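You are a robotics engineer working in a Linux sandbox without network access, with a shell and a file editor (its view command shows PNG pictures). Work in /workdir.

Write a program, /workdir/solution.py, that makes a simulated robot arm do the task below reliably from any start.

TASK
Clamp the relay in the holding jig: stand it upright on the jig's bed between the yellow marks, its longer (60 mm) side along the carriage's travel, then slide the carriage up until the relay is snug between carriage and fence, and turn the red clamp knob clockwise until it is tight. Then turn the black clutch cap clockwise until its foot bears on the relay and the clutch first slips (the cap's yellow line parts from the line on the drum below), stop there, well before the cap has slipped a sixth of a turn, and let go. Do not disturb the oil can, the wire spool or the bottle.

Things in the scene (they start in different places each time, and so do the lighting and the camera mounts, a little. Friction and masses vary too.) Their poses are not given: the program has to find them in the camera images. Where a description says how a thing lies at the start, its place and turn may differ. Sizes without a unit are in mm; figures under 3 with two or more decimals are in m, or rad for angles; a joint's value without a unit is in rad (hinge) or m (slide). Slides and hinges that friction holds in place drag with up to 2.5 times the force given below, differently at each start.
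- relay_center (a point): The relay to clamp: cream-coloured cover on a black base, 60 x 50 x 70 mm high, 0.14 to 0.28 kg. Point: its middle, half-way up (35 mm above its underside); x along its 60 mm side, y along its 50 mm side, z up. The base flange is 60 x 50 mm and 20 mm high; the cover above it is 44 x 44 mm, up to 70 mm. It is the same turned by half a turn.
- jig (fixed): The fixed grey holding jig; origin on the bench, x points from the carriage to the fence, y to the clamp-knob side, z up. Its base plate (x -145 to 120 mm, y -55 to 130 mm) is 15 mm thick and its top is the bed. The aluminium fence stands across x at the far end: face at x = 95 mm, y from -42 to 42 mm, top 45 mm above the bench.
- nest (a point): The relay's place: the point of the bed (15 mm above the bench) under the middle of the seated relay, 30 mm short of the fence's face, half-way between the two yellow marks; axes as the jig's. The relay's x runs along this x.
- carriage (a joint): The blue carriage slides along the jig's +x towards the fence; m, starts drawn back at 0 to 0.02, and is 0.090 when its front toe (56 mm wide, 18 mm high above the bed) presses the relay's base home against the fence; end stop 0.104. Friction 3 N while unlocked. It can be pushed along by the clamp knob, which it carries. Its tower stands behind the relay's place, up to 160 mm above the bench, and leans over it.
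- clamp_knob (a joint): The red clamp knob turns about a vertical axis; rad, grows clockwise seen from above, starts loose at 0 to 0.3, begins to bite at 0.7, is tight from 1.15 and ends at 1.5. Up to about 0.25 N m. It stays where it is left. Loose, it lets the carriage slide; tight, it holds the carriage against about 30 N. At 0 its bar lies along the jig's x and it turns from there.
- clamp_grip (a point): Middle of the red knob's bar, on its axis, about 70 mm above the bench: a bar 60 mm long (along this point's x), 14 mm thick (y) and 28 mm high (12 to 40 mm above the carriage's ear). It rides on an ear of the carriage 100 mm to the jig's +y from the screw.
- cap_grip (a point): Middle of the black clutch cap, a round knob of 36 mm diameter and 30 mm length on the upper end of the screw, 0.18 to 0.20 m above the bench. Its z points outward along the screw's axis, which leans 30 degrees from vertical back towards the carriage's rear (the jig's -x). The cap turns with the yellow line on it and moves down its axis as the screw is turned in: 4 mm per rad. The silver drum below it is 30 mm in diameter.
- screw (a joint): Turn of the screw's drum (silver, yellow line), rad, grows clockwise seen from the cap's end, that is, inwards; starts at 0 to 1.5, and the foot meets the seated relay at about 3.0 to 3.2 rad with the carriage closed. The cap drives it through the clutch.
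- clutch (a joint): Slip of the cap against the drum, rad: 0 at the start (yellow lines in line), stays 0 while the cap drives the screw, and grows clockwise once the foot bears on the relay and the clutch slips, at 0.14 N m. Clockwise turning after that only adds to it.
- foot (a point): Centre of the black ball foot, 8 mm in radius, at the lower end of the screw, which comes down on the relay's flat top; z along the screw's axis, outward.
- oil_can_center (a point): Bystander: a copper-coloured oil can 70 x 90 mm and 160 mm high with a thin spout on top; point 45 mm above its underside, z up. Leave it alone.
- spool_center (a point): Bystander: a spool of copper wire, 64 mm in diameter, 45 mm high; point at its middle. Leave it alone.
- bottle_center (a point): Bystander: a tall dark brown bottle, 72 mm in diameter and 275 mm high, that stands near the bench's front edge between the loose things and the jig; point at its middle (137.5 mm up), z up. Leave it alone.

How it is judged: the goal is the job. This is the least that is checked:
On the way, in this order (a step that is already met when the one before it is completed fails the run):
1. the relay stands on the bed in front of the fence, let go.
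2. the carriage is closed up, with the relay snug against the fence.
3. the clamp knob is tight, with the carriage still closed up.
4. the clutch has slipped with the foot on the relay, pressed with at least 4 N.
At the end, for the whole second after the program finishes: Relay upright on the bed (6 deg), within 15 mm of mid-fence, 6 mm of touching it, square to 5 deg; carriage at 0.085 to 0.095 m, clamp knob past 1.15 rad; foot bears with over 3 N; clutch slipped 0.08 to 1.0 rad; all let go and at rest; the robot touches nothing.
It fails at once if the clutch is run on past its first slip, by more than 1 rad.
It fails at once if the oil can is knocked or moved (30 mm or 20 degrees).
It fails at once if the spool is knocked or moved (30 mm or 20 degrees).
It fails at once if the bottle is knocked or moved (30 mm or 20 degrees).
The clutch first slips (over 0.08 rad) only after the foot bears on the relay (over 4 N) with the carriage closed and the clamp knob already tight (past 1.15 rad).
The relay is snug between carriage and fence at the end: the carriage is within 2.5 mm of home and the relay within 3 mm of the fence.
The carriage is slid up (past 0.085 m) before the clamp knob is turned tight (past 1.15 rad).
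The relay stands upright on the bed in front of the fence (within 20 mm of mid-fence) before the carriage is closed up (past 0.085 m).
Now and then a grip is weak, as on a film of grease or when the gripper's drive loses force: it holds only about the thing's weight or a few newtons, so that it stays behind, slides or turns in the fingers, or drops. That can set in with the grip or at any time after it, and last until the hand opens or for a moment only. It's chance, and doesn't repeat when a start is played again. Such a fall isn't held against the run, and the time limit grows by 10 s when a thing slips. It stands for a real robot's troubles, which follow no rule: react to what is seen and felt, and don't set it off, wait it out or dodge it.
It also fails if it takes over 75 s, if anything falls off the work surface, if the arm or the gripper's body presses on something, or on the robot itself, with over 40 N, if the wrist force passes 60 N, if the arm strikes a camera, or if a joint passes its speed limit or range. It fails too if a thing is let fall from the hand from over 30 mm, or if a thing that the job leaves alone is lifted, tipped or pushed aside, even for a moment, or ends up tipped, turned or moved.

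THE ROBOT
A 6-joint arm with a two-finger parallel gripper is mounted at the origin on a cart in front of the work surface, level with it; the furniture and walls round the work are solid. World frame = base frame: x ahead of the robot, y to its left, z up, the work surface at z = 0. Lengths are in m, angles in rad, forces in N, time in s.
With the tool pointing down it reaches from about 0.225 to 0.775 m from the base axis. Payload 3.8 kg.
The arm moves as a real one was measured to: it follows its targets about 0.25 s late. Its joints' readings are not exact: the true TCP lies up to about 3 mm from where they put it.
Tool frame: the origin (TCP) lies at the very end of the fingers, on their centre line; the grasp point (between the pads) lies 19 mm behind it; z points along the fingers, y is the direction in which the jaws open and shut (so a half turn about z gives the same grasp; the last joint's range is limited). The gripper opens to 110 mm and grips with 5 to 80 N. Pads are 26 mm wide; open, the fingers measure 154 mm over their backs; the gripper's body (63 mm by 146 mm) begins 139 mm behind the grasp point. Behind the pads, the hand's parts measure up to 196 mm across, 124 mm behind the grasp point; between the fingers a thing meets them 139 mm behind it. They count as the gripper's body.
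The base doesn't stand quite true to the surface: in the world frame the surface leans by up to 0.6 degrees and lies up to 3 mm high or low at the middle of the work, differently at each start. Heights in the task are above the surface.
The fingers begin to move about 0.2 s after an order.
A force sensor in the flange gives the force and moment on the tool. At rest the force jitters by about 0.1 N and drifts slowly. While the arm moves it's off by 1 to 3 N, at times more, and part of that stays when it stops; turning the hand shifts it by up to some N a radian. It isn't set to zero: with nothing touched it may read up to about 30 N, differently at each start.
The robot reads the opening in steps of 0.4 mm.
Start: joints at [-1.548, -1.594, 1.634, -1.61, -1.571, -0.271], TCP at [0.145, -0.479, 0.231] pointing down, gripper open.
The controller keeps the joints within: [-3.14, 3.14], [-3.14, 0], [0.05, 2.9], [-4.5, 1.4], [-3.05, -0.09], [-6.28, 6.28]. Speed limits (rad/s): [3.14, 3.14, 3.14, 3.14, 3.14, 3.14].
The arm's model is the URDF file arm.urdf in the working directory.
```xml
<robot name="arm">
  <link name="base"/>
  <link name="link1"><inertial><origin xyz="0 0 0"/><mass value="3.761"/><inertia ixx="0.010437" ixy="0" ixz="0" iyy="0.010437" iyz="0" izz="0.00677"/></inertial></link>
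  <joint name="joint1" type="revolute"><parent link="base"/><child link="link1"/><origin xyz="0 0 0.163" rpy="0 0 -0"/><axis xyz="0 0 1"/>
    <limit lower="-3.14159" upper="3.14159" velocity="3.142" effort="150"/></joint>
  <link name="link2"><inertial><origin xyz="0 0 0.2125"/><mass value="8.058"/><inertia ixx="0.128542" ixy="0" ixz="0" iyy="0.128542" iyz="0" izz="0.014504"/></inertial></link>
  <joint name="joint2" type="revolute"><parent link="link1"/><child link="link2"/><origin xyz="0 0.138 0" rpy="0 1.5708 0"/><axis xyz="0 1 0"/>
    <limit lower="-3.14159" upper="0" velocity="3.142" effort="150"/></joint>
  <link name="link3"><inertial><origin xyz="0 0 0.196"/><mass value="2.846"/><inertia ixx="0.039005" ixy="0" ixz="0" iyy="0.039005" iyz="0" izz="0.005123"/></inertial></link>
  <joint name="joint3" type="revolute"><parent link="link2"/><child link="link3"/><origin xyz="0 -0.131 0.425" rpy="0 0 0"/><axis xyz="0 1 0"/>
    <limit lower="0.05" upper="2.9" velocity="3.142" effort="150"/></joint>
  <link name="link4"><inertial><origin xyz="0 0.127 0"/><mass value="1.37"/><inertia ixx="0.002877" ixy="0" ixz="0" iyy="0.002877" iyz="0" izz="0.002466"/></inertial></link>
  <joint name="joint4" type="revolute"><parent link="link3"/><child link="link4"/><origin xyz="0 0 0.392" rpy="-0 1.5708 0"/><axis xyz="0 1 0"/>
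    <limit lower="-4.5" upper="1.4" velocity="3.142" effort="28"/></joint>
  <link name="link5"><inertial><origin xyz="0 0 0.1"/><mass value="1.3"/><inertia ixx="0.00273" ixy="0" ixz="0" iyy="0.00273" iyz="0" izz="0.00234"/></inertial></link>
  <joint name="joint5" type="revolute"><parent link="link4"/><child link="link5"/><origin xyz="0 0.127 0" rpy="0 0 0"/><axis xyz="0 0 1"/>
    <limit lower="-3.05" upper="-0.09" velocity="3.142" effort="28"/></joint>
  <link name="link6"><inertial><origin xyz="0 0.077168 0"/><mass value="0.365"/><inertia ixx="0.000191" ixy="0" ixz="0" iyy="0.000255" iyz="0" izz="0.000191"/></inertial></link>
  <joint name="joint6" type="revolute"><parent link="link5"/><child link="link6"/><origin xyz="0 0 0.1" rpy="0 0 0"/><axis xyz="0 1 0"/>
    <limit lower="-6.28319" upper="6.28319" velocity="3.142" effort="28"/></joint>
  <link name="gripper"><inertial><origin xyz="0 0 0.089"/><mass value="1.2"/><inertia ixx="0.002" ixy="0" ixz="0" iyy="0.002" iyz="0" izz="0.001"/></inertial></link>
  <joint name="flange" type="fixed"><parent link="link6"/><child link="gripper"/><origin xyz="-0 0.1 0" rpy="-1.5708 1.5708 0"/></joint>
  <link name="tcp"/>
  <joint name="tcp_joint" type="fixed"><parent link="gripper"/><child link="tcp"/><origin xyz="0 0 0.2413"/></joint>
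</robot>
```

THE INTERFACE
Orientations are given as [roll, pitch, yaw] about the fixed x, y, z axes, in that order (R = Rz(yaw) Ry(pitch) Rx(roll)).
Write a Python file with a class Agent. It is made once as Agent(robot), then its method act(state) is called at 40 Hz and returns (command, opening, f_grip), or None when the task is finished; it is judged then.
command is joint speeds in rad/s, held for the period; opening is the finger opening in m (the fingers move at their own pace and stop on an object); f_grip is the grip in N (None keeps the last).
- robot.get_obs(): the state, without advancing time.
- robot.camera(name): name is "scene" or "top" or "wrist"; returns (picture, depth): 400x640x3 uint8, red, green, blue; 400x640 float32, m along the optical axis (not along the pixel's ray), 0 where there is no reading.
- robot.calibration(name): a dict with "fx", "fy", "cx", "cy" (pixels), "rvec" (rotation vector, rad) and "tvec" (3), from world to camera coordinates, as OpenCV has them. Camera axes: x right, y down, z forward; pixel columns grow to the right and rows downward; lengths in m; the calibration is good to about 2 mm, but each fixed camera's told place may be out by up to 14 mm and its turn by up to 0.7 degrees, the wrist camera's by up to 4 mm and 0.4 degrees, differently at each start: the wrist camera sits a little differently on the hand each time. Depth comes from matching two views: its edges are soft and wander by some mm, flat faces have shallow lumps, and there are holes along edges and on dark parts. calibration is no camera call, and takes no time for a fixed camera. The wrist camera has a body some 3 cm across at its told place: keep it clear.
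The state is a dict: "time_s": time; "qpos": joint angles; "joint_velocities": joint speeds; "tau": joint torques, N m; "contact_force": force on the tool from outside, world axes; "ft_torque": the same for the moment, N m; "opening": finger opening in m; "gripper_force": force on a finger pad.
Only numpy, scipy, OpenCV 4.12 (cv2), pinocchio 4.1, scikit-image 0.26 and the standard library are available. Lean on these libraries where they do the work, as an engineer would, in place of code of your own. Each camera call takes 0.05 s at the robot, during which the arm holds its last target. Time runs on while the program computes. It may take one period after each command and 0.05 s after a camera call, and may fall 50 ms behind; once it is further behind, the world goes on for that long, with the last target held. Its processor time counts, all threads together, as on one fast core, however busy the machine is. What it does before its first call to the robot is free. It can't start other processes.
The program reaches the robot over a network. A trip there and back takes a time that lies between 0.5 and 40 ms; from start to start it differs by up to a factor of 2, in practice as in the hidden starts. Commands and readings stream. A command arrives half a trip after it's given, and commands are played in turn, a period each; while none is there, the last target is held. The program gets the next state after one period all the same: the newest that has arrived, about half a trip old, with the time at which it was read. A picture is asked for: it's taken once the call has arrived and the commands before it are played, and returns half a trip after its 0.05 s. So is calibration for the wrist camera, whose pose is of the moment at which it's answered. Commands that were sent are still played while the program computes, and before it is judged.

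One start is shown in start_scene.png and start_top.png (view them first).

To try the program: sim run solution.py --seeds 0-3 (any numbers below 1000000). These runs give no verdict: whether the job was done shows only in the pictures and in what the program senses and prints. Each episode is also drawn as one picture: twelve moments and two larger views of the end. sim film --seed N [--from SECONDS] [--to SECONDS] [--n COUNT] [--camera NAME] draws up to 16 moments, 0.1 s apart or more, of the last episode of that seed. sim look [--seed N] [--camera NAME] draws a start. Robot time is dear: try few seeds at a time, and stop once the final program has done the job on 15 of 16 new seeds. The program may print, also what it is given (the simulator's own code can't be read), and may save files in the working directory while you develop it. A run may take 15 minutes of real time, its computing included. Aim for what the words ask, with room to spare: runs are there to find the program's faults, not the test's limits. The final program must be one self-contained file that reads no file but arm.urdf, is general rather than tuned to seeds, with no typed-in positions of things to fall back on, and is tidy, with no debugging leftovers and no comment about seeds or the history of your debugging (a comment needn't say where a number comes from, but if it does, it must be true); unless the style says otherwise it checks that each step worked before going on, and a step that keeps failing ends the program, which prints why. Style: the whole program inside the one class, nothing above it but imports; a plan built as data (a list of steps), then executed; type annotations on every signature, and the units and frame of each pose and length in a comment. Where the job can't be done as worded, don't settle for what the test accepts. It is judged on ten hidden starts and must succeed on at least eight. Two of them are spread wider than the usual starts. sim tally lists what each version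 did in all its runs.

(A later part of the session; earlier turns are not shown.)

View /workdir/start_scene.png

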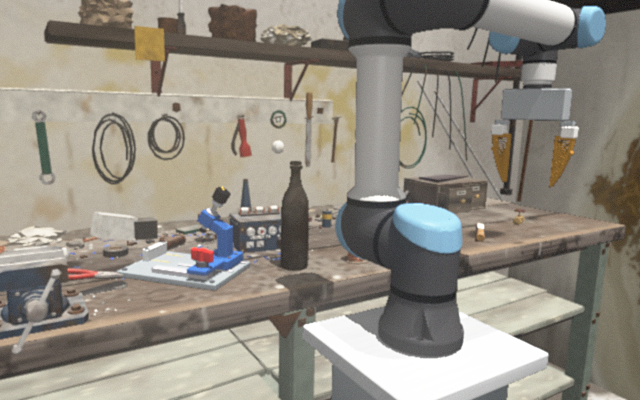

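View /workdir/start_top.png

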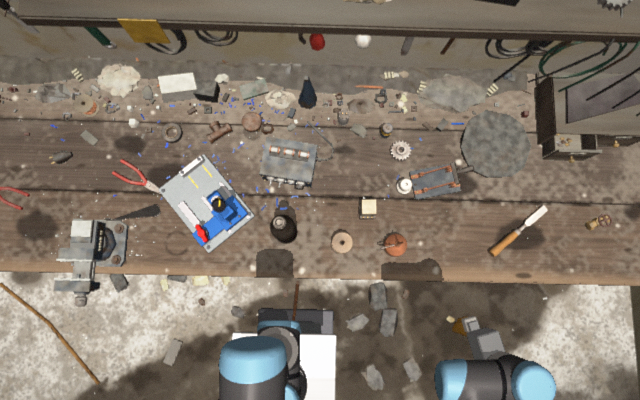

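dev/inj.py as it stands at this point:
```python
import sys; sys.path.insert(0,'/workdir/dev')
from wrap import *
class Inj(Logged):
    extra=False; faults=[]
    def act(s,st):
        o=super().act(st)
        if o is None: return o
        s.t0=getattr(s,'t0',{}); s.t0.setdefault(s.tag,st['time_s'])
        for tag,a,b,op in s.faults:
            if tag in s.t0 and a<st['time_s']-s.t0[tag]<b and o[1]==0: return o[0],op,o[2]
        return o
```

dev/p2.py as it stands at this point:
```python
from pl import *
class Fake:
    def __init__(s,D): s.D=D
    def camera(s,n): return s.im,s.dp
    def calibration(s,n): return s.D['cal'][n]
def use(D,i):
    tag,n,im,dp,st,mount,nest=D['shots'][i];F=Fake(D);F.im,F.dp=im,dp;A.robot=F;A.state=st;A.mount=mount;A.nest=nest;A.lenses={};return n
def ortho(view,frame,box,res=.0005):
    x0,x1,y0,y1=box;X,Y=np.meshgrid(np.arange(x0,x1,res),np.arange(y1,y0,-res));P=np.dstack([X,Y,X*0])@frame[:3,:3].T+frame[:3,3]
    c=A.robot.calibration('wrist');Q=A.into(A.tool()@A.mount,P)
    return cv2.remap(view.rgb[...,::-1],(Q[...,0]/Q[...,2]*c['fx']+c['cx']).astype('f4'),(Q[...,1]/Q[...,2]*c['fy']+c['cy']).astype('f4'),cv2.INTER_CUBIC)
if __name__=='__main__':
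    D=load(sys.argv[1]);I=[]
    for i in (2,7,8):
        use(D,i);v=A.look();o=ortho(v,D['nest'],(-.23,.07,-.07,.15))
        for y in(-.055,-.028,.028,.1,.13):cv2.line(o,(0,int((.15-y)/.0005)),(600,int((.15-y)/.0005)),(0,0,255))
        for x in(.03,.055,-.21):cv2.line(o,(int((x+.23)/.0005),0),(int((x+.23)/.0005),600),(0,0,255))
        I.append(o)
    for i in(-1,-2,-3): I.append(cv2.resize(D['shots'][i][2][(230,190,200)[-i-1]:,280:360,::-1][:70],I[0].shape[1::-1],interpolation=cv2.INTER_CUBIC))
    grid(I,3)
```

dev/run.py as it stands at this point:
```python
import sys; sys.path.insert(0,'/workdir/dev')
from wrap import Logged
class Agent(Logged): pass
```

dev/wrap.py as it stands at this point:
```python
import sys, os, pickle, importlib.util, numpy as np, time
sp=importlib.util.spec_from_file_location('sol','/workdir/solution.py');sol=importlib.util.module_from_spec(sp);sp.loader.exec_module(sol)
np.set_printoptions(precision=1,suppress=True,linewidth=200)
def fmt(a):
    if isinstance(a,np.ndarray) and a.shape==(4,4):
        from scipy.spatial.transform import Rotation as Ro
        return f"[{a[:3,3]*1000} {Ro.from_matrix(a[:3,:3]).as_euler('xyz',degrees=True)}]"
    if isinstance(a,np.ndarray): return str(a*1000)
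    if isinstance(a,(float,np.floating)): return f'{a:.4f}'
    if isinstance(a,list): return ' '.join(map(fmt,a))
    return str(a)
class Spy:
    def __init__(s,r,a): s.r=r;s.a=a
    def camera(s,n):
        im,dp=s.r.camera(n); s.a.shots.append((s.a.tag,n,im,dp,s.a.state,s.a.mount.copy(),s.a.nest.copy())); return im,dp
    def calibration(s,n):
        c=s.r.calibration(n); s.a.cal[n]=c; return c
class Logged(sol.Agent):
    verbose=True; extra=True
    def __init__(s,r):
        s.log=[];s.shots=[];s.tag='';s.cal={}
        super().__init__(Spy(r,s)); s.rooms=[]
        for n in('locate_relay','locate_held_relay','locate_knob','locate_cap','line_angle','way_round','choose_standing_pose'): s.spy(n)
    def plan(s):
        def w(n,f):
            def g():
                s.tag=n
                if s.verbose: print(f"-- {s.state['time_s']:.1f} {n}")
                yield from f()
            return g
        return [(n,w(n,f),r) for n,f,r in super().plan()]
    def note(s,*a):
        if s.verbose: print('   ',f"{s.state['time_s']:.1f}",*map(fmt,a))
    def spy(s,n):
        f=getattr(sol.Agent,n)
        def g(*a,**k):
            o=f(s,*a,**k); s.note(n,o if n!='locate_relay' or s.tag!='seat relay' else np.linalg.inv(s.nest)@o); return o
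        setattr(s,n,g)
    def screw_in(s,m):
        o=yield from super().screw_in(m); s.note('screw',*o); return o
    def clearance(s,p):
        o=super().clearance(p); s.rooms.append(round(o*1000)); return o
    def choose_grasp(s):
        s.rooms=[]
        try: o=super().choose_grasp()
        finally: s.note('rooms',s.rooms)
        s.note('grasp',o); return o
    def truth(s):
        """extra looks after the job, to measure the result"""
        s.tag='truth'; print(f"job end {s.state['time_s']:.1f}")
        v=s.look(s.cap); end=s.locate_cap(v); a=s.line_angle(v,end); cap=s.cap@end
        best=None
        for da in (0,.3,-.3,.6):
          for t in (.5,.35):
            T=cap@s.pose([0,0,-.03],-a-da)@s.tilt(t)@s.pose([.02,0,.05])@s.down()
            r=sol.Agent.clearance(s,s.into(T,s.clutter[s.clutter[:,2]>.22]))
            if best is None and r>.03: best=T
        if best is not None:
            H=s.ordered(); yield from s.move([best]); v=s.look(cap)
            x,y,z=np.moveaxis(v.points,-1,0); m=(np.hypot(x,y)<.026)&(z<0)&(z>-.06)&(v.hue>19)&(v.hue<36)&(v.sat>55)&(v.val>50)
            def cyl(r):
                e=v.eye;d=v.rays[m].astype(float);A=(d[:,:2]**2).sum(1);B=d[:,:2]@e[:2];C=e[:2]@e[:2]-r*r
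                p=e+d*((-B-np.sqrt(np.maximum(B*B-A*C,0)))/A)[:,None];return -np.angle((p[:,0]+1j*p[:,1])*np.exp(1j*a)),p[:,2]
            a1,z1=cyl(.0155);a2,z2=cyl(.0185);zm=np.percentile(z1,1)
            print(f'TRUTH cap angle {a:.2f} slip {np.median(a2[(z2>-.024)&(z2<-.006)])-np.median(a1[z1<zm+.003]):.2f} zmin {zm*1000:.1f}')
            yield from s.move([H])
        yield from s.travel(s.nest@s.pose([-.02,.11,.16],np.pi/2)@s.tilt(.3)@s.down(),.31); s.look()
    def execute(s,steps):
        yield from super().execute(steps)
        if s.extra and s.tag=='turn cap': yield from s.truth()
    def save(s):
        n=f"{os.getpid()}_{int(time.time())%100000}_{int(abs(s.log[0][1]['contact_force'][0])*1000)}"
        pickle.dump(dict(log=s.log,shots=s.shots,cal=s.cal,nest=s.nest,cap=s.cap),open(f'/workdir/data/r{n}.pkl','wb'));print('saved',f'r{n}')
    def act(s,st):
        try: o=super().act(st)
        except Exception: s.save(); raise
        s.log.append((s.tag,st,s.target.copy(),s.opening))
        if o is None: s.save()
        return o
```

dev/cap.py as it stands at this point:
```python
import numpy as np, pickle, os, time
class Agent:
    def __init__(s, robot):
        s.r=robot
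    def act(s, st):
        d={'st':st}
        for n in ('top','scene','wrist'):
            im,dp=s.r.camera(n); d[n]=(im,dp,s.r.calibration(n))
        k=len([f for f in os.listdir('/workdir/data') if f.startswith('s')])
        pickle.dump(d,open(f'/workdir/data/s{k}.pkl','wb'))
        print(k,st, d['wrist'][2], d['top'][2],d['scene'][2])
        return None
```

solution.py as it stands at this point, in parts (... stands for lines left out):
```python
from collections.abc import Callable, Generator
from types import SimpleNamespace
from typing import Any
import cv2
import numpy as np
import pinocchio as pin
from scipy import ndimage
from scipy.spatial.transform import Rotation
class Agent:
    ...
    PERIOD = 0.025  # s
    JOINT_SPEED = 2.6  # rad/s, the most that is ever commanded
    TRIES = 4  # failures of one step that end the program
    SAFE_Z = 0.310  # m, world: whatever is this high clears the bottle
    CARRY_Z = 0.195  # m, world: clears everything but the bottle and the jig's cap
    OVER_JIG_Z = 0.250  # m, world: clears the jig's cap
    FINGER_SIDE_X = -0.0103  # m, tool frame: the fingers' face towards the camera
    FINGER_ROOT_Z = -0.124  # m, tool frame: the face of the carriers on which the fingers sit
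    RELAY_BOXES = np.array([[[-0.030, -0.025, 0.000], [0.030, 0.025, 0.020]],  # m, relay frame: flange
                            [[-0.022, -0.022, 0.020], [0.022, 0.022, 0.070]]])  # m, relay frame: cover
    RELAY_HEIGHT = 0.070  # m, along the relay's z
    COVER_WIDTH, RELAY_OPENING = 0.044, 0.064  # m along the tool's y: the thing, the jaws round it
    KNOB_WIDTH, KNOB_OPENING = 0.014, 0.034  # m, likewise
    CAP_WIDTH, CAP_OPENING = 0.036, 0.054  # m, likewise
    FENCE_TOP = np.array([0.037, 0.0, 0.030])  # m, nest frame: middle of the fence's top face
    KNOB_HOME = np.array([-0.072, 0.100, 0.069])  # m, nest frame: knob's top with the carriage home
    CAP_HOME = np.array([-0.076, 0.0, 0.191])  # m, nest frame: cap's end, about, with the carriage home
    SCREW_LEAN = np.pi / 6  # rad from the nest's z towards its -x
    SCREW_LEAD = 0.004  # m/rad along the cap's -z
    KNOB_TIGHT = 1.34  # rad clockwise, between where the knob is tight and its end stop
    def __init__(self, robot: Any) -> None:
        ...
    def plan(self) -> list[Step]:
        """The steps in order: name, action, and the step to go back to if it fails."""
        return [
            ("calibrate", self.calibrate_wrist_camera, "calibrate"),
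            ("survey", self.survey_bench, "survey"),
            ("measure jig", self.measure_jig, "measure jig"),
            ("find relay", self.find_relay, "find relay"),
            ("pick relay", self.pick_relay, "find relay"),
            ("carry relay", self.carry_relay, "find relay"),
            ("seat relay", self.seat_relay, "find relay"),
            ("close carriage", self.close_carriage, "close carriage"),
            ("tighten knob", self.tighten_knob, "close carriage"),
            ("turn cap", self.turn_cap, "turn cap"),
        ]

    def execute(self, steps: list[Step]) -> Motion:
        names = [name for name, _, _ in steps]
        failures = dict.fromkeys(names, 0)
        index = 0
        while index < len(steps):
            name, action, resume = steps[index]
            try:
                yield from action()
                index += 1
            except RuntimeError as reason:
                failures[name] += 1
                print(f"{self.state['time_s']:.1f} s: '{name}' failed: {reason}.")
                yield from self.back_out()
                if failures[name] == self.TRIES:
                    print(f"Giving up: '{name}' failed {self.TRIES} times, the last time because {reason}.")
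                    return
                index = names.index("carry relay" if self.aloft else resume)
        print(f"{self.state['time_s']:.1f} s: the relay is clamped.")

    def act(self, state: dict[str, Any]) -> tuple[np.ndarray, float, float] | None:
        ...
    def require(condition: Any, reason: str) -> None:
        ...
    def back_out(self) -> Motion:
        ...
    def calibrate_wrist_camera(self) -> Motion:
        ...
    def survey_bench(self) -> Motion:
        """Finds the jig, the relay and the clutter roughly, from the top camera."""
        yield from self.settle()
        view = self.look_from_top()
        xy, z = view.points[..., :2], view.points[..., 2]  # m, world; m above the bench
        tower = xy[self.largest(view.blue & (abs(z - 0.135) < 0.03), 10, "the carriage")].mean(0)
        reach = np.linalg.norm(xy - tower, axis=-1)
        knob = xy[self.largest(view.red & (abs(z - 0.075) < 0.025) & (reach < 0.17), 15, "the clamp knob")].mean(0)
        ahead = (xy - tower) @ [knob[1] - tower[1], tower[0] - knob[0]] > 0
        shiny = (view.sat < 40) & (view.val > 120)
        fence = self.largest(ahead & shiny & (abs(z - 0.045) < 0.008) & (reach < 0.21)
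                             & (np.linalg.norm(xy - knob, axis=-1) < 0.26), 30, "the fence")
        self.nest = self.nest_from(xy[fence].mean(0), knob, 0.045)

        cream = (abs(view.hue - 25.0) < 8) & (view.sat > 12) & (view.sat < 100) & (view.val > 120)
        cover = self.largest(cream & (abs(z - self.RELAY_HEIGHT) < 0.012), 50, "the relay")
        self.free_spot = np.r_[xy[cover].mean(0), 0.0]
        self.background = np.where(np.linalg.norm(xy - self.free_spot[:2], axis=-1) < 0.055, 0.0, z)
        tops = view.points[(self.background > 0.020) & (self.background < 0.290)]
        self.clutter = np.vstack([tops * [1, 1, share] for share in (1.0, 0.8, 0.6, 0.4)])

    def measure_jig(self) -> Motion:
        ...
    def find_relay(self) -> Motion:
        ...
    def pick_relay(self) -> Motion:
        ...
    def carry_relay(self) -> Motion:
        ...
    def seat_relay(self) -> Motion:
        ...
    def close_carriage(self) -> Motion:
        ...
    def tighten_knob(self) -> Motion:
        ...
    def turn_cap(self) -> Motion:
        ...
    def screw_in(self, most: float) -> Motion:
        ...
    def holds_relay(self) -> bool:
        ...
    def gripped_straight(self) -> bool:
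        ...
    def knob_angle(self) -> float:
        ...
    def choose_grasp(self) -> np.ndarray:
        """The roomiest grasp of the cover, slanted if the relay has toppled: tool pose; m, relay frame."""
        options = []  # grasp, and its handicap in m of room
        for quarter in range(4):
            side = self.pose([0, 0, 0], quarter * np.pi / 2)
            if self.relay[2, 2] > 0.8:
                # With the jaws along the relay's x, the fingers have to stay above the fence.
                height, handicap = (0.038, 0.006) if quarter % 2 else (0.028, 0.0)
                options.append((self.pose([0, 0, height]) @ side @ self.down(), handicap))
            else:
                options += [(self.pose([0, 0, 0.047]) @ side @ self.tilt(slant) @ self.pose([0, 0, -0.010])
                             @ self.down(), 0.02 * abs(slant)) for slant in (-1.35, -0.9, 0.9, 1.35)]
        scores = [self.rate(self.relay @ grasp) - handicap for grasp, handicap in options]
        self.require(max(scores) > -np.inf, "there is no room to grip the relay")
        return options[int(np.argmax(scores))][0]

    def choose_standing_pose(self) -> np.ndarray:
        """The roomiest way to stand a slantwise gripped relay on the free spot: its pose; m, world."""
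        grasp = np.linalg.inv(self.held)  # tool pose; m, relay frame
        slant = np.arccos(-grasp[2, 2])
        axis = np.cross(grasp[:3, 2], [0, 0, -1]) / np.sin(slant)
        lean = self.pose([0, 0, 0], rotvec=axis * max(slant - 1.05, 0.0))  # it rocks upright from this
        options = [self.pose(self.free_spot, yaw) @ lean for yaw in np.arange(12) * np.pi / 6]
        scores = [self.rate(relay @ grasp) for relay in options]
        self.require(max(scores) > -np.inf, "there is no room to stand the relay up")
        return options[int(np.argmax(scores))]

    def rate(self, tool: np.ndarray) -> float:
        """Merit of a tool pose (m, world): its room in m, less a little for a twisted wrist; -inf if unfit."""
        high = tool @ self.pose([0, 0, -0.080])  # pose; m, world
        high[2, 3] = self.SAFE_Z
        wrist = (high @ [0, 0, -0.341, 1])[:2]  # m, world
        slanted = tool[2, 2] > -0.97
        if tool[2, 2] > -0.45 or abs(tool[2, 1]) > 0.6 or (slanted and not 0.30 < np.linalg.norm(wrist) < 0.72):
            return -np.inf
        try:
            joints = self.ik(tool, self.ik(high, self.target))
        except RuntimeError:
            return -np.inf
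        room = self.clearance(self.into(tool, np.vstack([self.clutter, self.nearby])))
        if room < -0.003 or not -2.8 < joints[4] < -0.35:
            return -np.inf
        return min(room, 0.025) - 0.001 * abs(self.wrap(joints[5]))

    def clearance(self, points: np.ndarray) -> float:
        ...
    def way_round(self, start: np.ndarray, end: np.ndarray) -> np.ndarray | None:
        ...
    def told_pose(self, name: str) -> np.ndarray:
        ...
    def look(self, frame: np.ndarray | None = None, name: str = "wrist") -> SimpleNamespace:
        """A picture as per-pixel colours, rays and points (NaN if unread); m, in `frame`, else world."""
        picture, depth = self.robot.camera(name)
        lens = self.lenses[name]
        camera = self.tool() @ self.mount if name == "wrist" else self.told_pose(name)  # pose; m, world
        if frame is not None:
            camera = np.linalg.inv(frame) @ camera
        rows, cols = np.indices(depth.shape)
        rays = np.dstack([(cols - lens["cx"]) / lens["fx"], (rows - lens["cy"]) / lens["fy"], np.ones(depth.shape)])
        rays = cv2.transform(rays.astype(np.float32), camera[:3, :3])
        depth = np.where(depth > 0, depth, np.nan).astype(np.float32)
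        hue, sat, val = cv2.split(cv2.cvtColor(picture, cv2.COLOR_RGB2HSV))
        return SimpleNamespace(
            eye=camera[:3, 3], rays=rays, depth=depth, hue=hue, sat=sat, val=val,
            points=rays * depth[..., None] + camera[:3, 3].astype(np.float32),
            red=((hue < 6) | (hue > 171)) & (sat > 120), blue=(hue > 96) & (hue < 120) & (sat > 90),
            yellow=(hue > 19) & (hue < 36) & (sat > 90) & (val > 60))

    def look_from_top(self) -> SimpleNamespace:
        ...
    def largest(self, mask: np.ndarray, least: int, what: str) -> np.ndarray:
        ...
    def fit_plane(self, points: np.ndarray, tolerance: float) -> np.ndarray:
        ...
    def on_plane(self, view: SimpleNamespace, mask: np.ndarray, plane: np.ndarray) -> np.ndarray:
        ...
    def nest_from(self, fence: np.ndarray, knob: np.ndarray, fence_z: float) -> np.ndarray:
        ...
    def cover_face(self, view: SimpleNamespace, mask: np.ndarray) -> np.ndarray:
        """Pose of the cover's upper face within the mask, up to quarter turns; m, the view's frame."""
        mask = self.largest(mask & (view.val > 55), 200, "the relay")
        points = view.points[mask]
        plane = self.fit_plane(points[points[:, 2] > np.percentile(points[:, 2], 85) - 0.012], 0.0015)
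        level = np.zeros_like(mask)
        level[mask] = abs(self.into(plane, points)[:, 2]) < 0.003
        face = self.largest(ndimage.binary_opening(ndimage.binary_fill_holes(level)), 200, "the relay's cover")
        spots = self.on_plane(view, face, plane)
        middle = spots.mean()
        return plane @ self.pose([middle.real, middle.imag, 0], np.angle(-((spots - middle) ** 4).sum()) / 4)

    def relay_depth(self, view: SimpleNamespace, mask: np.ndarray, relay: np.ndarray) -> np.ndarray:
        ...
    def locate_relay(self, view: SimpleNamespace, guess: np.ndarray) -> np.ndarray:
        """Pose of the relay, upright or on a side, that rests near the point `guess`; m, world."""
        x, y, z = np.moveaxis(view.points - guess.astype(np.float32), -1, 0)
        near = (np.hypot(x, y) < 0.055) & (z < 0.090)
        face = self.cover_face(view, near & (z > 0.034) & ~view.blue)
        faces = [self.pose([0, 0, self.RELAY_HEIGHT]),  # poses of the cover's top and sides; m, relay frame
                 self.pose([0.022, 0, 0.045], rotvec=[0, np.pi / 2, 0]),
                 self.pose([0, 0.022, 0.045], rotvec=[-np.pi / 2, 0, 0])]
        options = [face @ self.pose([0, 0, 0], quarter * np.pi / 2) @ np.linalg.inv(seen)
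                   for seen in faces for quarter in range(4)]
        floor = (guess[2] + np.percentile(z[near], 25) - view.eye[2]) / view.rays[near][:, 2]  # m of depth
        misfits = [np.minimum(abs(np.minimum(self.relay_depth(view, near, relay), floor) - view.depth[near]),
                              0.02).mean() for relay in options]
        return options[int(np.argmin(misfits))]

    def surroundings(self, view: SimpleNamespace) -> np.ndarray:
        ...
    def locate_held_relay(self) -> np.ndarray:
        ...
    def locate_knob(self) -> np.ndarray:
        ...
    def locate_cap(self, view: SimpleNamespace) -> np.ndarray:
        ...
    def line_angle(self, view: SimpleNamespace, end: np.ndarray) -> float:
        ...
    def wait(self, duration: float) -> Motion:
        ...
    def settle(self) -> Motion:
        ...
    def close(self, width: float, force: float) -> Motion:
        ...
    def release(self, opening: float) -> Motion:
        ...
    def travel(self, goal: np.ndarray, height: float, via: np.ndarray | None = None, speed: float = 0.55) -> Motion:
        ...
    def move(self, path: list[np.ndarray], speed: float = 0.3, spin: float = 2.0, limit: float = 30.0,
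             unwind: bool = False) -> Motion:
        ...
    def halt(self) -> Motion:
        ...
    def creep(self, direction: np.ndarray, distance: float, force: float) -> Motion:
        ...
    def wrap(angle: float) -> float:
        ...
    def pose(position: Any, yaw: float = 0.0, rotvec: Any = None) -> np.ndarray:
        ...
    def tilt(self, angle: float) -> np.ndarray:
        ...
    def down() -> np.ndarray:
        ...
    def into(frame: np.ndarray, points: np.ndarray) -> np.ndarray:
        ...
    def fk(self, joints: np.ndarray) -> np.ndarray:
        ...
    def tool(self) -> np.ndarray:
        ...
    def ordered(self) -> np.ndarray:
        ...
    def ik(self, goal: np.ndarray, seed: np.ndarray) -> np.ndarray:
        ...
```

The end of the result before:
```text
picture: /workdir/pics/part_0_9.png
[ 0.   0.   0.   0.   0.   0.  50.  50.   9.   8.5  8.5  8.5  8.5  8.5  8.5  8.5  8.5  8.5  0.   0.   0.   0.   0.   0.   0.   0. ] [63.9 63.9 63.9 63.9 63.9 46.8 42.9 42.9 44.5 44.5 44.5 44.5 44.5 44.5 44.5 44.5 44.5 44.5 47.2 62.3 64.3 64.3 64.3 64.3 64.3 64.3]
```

```bash
cd /workdir; cat > dev/f4.py <<'E'
import sys; sys.path.insert(0,'/workdir/dev')
from inj import *
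class Agent(Inj):
    faults=[('carry relay',0.95,1.45,.052)]
    def plan(s): return super().plan()[:7]
    def way_round(s,a,b):
        t=s.clutter[s.clutter[:,2]>.175]; print('tall',np.unique(np.round(t[:,:2]*25),axis=0)*40,a*1e3,b*1e3,sep=' '); return super().way_round(a,b)
E
sed -i "s/f=getattr(sol.Agent,n)/f=getattr(type(s),n)/" dev/wrap.py
sim run dev/f4.py --seeds 0,5,11 | tr '\n' '~' | sed 's/\]~ *\[/] [/g' | tr '~' '\n'
```

```text
seed 0: ran (26.16 s)
  peaks (forces smoothed over 0.04 s; joint_speed as a share of its limit): {'wrist_N': 4.39, 'joint_speed': 0.58}
  printed:
    -- 0.0 calibrate
    -- 0.0 survey
    -- 0.1 measure jig
    -- 3.4 find relay
        5.6 locate_relay [[ 530.7 -330.8   -3.3] [ -0.8  -0.7 165.1]]
    -- 5.6 pick relay
        5.6 rooms 56 17 56 17
        5.6 grasp [[ 0.  0. 28.] [180.   0.  -0.]]
        7.3 locate_relay [[ 530.8 -332.8   -2.6] [  0.8   0.5 -15.3]]
        10.1 locate_held_relay [[-0.1 -0.  27.9] [-180.    -0.1   -0. ]]
    -- 10.1 carry relay
    tall [[480.   0.] [480.  40.] [480.  80.] [480. 120.] [480. 160.] [520.   0.] [520.  40.] [520.  80.] [520. 160.]] [ 530.9 -333.2] [625.3 190.7]
        10.1 way_round [666.1  -6. ]
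    11.8 s: 'carry relay' failed: the relay has dropped.
    -- 12.2 find relay
        17.3 locate_relay [[ 577.  -353.7   17.5] [  84.2    0.2 -170.4]]
    -- 17.3 pick relay
        17.3 rooms -4 10 10 -4
        17.3 grasp [[-0.  -9.8 44.8] [-180.   -77.3  -90. ]]
    21.1 s: 'pick relay' failed: the jaws did not stop on the thing.
    -- 22.4 find relay
        24.6 locate_relay [[ 555.8 -273.2   25.4] [95.  -1.5 23.4]]
    -- 24.6 pick relay
        24.6 rooms 
    24.6 s: 'pick relay' failed: there is no room to grip the relay.
    -- 24.6 find relay
        24.7 locate_relay [[ 557.1 -272.9   25.9] [95.5 -1.5 21.6]]
    -- 24.7 pick relay
        24.7 rooms 
    24.7 s: 'pick relay' failed: there is no room to grip the relay.
    -- 24.7 find relay
        24.8 locate_relay [[ 556.1 -273.    25.5] [95.1 -2.1 22.9]]
    -- 24.8 pick relay
        24.8 rooms 
    24.8 s: 'pick relay' failed: there is no room to grip the relay.
    Giving up: 'pick relay' failed 4 times, the last time because there is no room to grip the relay.
    saved r1818_24400_9110
seed 5: ran (32.01 s)
  peaks (forces smoothed over 0.04 s; joint_speed as a share of its limit): {'wrist_N': 7.36, 'joint_speed': 0.68}
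  printed:
    -- 0.0 calibrate
    -- 0.0 survey
    -- 0.1 measure jig
    -- 3.4 find relay
        5.4 locate_relay [[ 483.5 -287.3   -3.3] [  0.4   0.6 -44.8]]
    -- 5.4 pick relay
        5.4 rooms 32 30 32 30
        5.4 grasp [[ 0.  0. 28.] [180.   0. 180.]]
        7.2 locate_relay [[ 484.3 -287.9   -3.7] [  0.4   0.5 -44.4]]
        9.9 locate_held_relay [[-0.1  0.  28.3] [ 180.    -0.1 -180. ]]
    -- 9.9 carry relay
    tall [[440. -80.] [440. -40.] [440.  -0.] [480. -80.] [480. -40.] [480.  -0.] [480. 120.] [480. 160.] [520. 120.] [520. 160.]] [ 484.3 -288.2] [615.5 193.9]
        9.9 way_round [622.3 -66.9]
    11.7 s: 'carry relay' failed: the relay has dropped.
    -- 12.1 find relay
        17.3 locate_relay [[ 546.7 -188.4   -2.5] [  -1.     0.  -150.2]]
    -- 17.3 pick relay
        17.3 rooms -13 4 -13 4
        17.3 grasp [[ 0.  0. 38.] [-180.    0.  -90.]]
        19.2 locate_relay [[ 548.1 -188.9   -2.9] [  -0.6    0.3 -152.9]]
        22.0 locate_held_relay [[-0.3  0.  38.3] [-179.9   -0.   -90. ]]
    -- 22.0 carry relay
    tall [[440. -80.] [440. -40.] [440.  -0.] [480. -80.] [480. -40.] [480.  -0.] [480. 120.] [480. 160.] [520. 120.] [520. 160.]] [ 548.1 -189.3] [615.8 193.7]
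        22.0 way_round [621. -64.]
    -- 27.0 seat relay
        27.0 locate_held_relay [[-0.2 -0.  38.3] [-180.   -0.  -90.]]
        30.6 locate_relay [[-3.1 -0.7 -1.2] [-0.3 -0.  -0.4]]
    30.6 s: the relay is clamped.
    saved r1817_24404_4113
seed 11: ran (19.07 s)
  peaks (forces smoothed over 0.04 s; joint_speed as a share of its limit): {'wrist_N': 4.3, 'joint_speed': 0.62}
  printed:
    -- 0.0 calibrate
    -- 0.0 survey
    -- 0.1 measure jig
    -- 3.3 find relay
        5.5 locate_relay [[ 394.6 -373.2   -6.7] [  -0.3    0.3 -115.7]]
    -- 5.5 pick relay
        5.5 rooms 1000 1000 1000 1000
        5.5 grasp [[ 0.  0. 28.] [180.   0. 180.]]
        7.8 locate_relay [[ 395.4 -372.5   -6.5] [   0.1    0.3 -116. ]]
        10.6 locate_held_relay [[-0.9  0.  28. ] [-180.    0. -180.]]
    -- 10.6 carry relay
    tall [[440. -40.] [440.  -0.] [440.  40.] [440. 120.] [480. -40.] [480.   0.] [480.  40.] [480. 120.]] [ 395.3 -372.6] [576.5 167.4]
        10.6 way_round [631.6 -61.4]
    12.3 s: 'carry relay' failed: the relay has dropped.
    -- 12.8 find relay
        17.4 locate_relay [[ 479.4 -325.    23.2] [95.5  0.2 88.5]]
    -- 17.4 pick relay
        17.4 rooms 
    17.4 s: 'pick relay' failed: there is no room to grip the relay.
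    -- 17.4 find relay
        17.5 locate_relay [[ 480.  -325.3   23. ] [95.3  0.1 89.3]]
    -- 17.5 pick relay
        17.5 rooms 
    17.5 s: 'pick relay' failed: there is no room to grip the relay.
    -- 17.5 find relay
        17.6 locate_relay [[ 479.4 -324.1   23.1] [95.4  0.6 86.9]]
    -- 17.6 pick relay
        17.6 rooms 
    17.6 s: 'pick relay' failed: there is no room to grip the relay.
    -- 17.6 find relay
        17.7 locate_relay [[ 479.4 -324.5   23.3] [95.6  0.2 87.9]]
    -- 17.7 pick relay
        17.7 rooms 
    17.7 s: 'pick relay' failed: there is no room to grip the relay.
    Giving up: 'pick relay' failed 4 times, the last time because there is no room to grip the relay.
    saved r1820_24390_13772
seed 0 drawn, picture: /workdir/pics/film_29_0.png
seed 5 drawn, picture: /workdir/pics/film_29_5.png
seed 11 drawn, picture: /workdir/pics/film_29_11.png
3 run
```

```bash
cd /workdir; cat > dev/p6.py <<'E'
from p2 import *
I=[]
for n,i in(('r1818',7),('r1818',8),('r1820',7),('r1700',7)):
    D=load(n);s=D['shots'][i];A.robot=Fake(D);A.lenses=D['cal'];A.robot.im,A.robot.dp=s[2],s[3];A.state=s[4];A.mount=s[5];v=A.look()
    h=cv2.applyColorMap(np.clip(np.nan_to_num(v.points[...,2]+.01)/.08*255,0,255).astype('u1'),cv2.COLORMAP_TURBO)
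    I.append(np.vstack([cv2.resize(a[110:190,280:360],(400,400),interpolation=cv2.INTER_NEAREST) for a in(s[2][...,::-1],h)]));print(s[0],s[1])
grid(I,4)
E
python dev/p6.py; sim film --seed 0 --from 18.8 --to 22.5 --n 12 --camera wrist
```

View /workdir/pics/a.png

```text
find relay wrist
find relay wrist
find relay wrist
find relay wrist
picture: /workdir/pics/part_1_0.png
```

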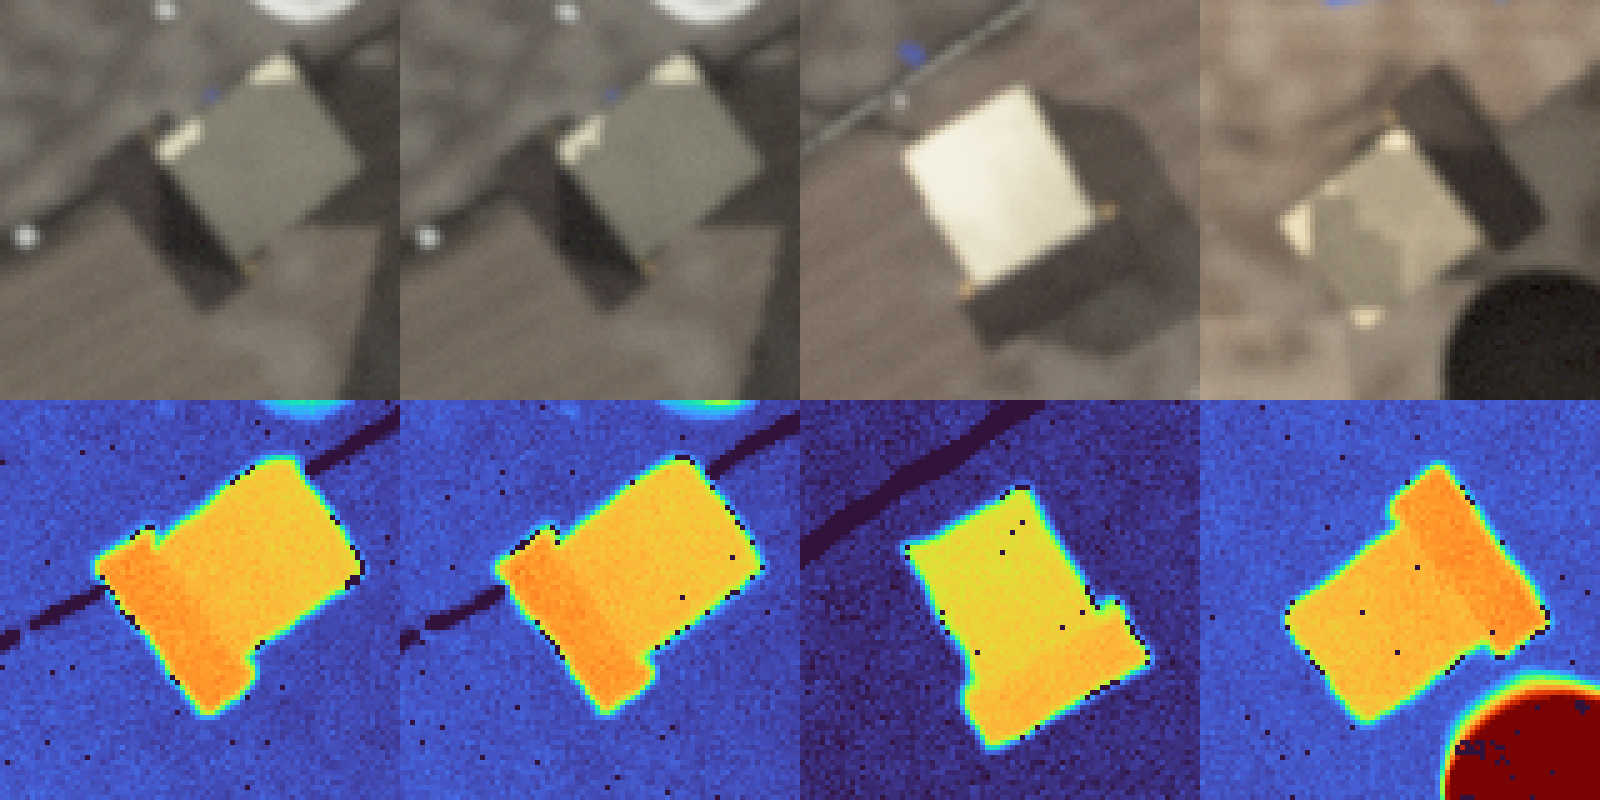

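```bash
cd /workdir; python - <<'E'
s=open('solution.py').read()
def R(a,b):
    global s
    assert s.count(a)==1,a
    s=s.replace(a,b)
R('''mask = self.largest(mask & (view.val > 55), 200, "the relay")''','''mask = self.largest(mask, 200, "the relay")''')
R('''        face = self.cover_face(view, near & (z > 0.034) & ~view.blue)
''','''        cover = near & (z > 0.058) & ~view.blue
        if cover.sum() < 0.5 * (near & (z > 0.034) & view.cream).sum():  # on a side: only colour tells cover from flange
            cover = near & (z > 0.034) & view.cream
        face = self.cover_face(view, cover)
''')
R('''            yellow=(hue''','''            cream=(hue > 16) & (hue < 45) & (sat < 100) & (val > 75),
            yellow=(hue''')
R('''        cream = (abs(view.hue - 25.0) < 8) & (view.sat > 12) & (view.sat < 100) & (view.val > 120)
        cover = self.largest(cream & (abs(z - self.RELAY_HEIGHT) < 0.012), 50, "the relay")''','''        cover = self.largest(view.cream & (abs(z - self.RELAY_HEIGHT) < 0.012), 50, "the relay")''')
R('''0.02 * abs(slant)) for slant in (-1.35, -0.9, 0.9, 1.35)]''','''0.02 * slant) for slant in (0.9, 1.15, 1.4, 1.6)]''')
R("self.tilt(slant)","self.tilt(-slant)")
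R("max(slant - 1.05, 0.0)","max(slant - 1.22, 0.0)")
R('''        slanted = tool[2, 2] > -0.97
        if tool[2, 2] > -0.45 or abs(tool[2, 1]) > 0.6 or (slanted and not 0.30 < np.linalg.norm(wrist) < 0.72):
            return -np.inf
''','''        cramped = np.linalg.norm(wrist) < 0.30 or wrist[0] > 0.72  # by the arm itself, by the shelf
        if tool[2, 2] > -0.3 or abs(tool[2, 1]) > 0.6 or (tool[2, 2] > -0.97 and cramped):
            return -np.inf
''')
open('solution.py','w').write(s)
E
cat > dev/p7.py <<'E'
from p2 import *
from wrap import fmt
for n,i,g in(('r1818',7,(.575,-.315)),('r1818',8,(.57,-.31)),('r1820',7,(.514,-.325)),('r1700',7,(.478,-.007)),('r1719',10,(.705,-.037))):
    D=load(n);s=D['shots'][i];A.robot=Fake(D);A.lenses=D['cal'];A.robot.im,A.robot.dp=s[2],s[3];A.state=s[4];A.mount=s[5];v=A.look()
    print(n,s[0],s[1],fmt(A.locate_relay(v,np.r_[g,.09*(n=='r1719')])))
# top-camera relay margin
for k in range(12):
    d=pickle.load(open(f'data/s{k}.pkl','rb'));F=Fake(None);F.im,F.dp=d['top'][:2];A.robot=F;A.lenses={'top':d['top'][2]};v=A.look_from_top()
    from scipy import ndimage as ni
    L,_=ni.label(v.cream&(abs(v.points[...,2]-.07)<.012));m=L==np.bincount(L.ravel())[1:].argmax()+1
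    print(np.sort(np.bincount(L.ravel())[1:])[::-1][:3],np.percentile(v.hue[m],[5,50,95]),np.percentile(v.sat[m],[5,95]))
E
python dev/p7.py; sed -i '/way_round/,$d' dev/f4.py; sim run dev/f4.py --seeds 0,11
```

```text
r1818 find relay wrist [[ 564.8 -276.    23.7] [93.8 -0.   8.6]]
r1818 find relay wrist [[ 564.7 -275.6   23.3] [93.3 -0.1 10.1]]
r1820 find relay wrist [[ 489.8 -325.8   20.2] [93.3 -0.1 88.9]]
r1700 find relay wrist [[494.7 -29.   24. ] [  92.9   -0.3 -141.9]]
r1719 find relay wrist [[705.2 -37.6  88. ] [-0.2 -0.2 19.1]]
[169  19  16] [20. 22. 24.] [31.4 49. ]
[155  34  12] [20.  22.  23.3] [27. 54.]
[168  14  10] [19. 22. 23.] [34.4 46. ]
[175  40  32] [19. 22. 24.] [52. 64.]
[182  16  15] [21. 23. 25.] [22.  48.9]
[178  29  10] [18. 22. 23.] [35. 61.]
[174  18   8] [18. 20. 23.] [38. 48.]
[197  12   5] [19. 21. 23.] [43. 54.]
[170  30  17] [19.5 23.  24. ] [32.  65.2]
[164  31   8] [19.  21.  22.8] [39.1 53. ]
[183  27   9] [19. 22. 23.] [33. 55.]
[173  15   6] [18. 22. 23.] [37.6 52. ]
seed 0: ran (56.05 s, 0.05 s of it while the program computed)
  peaks (forces smoothed over 0.04 s; joint_speed as a share of its limit): {'wrist_N': 6.62, 'joint_speed': 0.65}
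  printed:
    -- 0.0 calibrate
    -- 0.0 survey
    -- 0.1 measure jig
    -- 3.4 find relay
        5.6 locate_relay [[ 530.7 -330.8   -3.3] [ -0.8  -0.7 165.1]]
    -- 5.6 pick relay
        5.6 rooms 56 17 56 17
        5.6 grasp [[ 0.  0. 28.] [180.   0.  -0.]]
        7.3 locate_relay [[ 530.8 -332.8   -2.6] [  0.8   0.5 -15.3]]
        10.1 locate_held_relay [[-0.1  0.  27.9] [-180.    -0.1   -0. ]]
    -- 10.1 carry relay
        10.1 way_round [666.1  -6. ]
    11.8 s: 'carry relay' failed: the relay has dropped.
    -- 12.2 find relay
        17.3 locate_relay [[ 564.5 -276.8   23.6] [93.6 -0.1  9.7]]
    -- 17.3 pick relay
        17.3 rooms 3 8
        17.3 grasp [[ -0.  -10.   47.3] [  0.   88.3 -90. ]]
    -- 21.9 carry relay
        21.9 choose_standing_pose [[ 522.2 -319.6    0. ] [21.8  0.  30. ]]
    -- 26.0 seat relay
    30.2 s: 'seat relay' failed: the toppled relay has only been stood up, and needs a straight grip.
    -- 31.2 find relay
        34.0 locate_relay [[ 522.4 -315.8   -3.1] [  -0.4    0.2 -150. ]]
    -- 34.0 pick relay
        34.0 rooms 37 51 37 51
        34.0 grasp [[ 0.  0. 28.] [180.   0.  -0.]]
        36.1 locate_relay [[ 521.3 -316.9   -2.5] [ 0.6 -0.  30.6]]
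        39.0 locate_held_relay [[-0.1 -0.  45.5] [180.    0.1  -0. ]]
    39.0 s: 'pick relay' failed: the relay slides in the jaws.
    -- 40.5 find relay
        42.6 locate_relay [[ 522.8 -314.9   -3.1] [  -0.3    0.5 -150.1]]
    -- 42.6 pick relay
        42.6 rooms 37 52 37 52
        42.6 grasp [[ 0.  0. 28.] [180.   0.  -0.]]
        44.7 locate_relay [[ 520.7 -316.1   -2.5] [ 0.6  0.  30.6]]
        47.5 locate_held_relay [[-0.4 -0.  27.9] [-180.    -0.2   -0. ]]
    -- 47.5 carry relay
        47.5 way_round [662.1  -1.9]
    -- 51.2 seat relay
        51.2 locate_held_relay [[-0.1  0.  27.9] [180.   0.  -0.]]
        54.6 locate_relay [[-3.3  0.8  0.5] [ 0.1  0.3 -0.2]]
    54.6 s: the relay is clamped.
    saved r1935_24522_9110
seed 11: ran (48.22 s, 0.07 s of it while the program computed)
  peaks (forces smoothed over 0.04 s; joint_speed as a share of its limit): {'wrist_N': 8.26, 'joint_speed': 0.67}
  printed:
    -- 0.0 calibrate
    -- 0.0 survey
    -- 0.1 measure jig
    -- 3.3 find relay
        5.5 locate_relay [[ 394.4 -372.8   -6.8] [  -0.5    0.4 -115.3]]
    -- 5.5 pick relay
        5.5 rooms 1000 1000 1000 1000
        5.5 grasp [[ 0.  0. 28.] [180.   0. 180.]]
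        7.8 locate_relay [[ 395.5 -372.4   -6.5] [   0.1    0.3 -115.9]]
        10.6 locate_held_relay [[-0.9  0.  28. ] [-180.    0. -180.]]
    -- 10.6 carry relay
        10.6 way_round [631.6 -61.3]
    12.3 s: 'carry relay' failed: the relay has dropped.
    -- 12.8 find relay
        17.4 locate_relay [[ 486.5 -335.    19.8] [92.8 -0.3 92.4]]
    -- 17.4 pick relay
        17.4 rooms 49 51
        17.4 grasp [[-0.  -9.9 45.3] [180.   80.2  90. ]]
    -- 21.8 carry relay
        21.8 choose_standing_pose [[ 395.8 -367.7    0. ] [10.3 -0.  90. ]]
    -- 25.3 seat relay
    30.3 s: 'seat relay' failed: the toppled relay has only been stood up, and needs a straight grip.
    -- 31.4 find relay
        34.5 locate_relay [[ 397.9 -366.9   -6.8] [-0.5 -0.1 91.4]]
    -- 34.5 pick relay
        34.5 rooms 1000 1000 1000 1000
        34.5 grasp [[ 0.  0. 28.] [180.   0.  -0.]]
        36.4 locate_relay [[ 398.2 -366.2   -6.5] [  0.1  -0.  -89.9]]
        39.2 locate_held_relay [[-0.4 -0.  28. ] [-180.    0.    0.]]
    -- 39.2 carry relay
        39.2 way_round [632.9 -58.9]
    -- 43.3 seat relay
        43.3 locate_held_relay [[-0.2  0.  28.1] [-180.     0.2    0. ]]
        46.8 locate_relay [[-3.5 -0.5 -0.5] [-0.   0.3 -0.1]]
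    46.8 s: the relay is clamped.
    saved r1936_24502_13772
seed 0 drawn, picture: /workdir/pics/film_31_0.png
seed 11 drawn, picture: /workdir/pics/film_31_11.png
2 run
```

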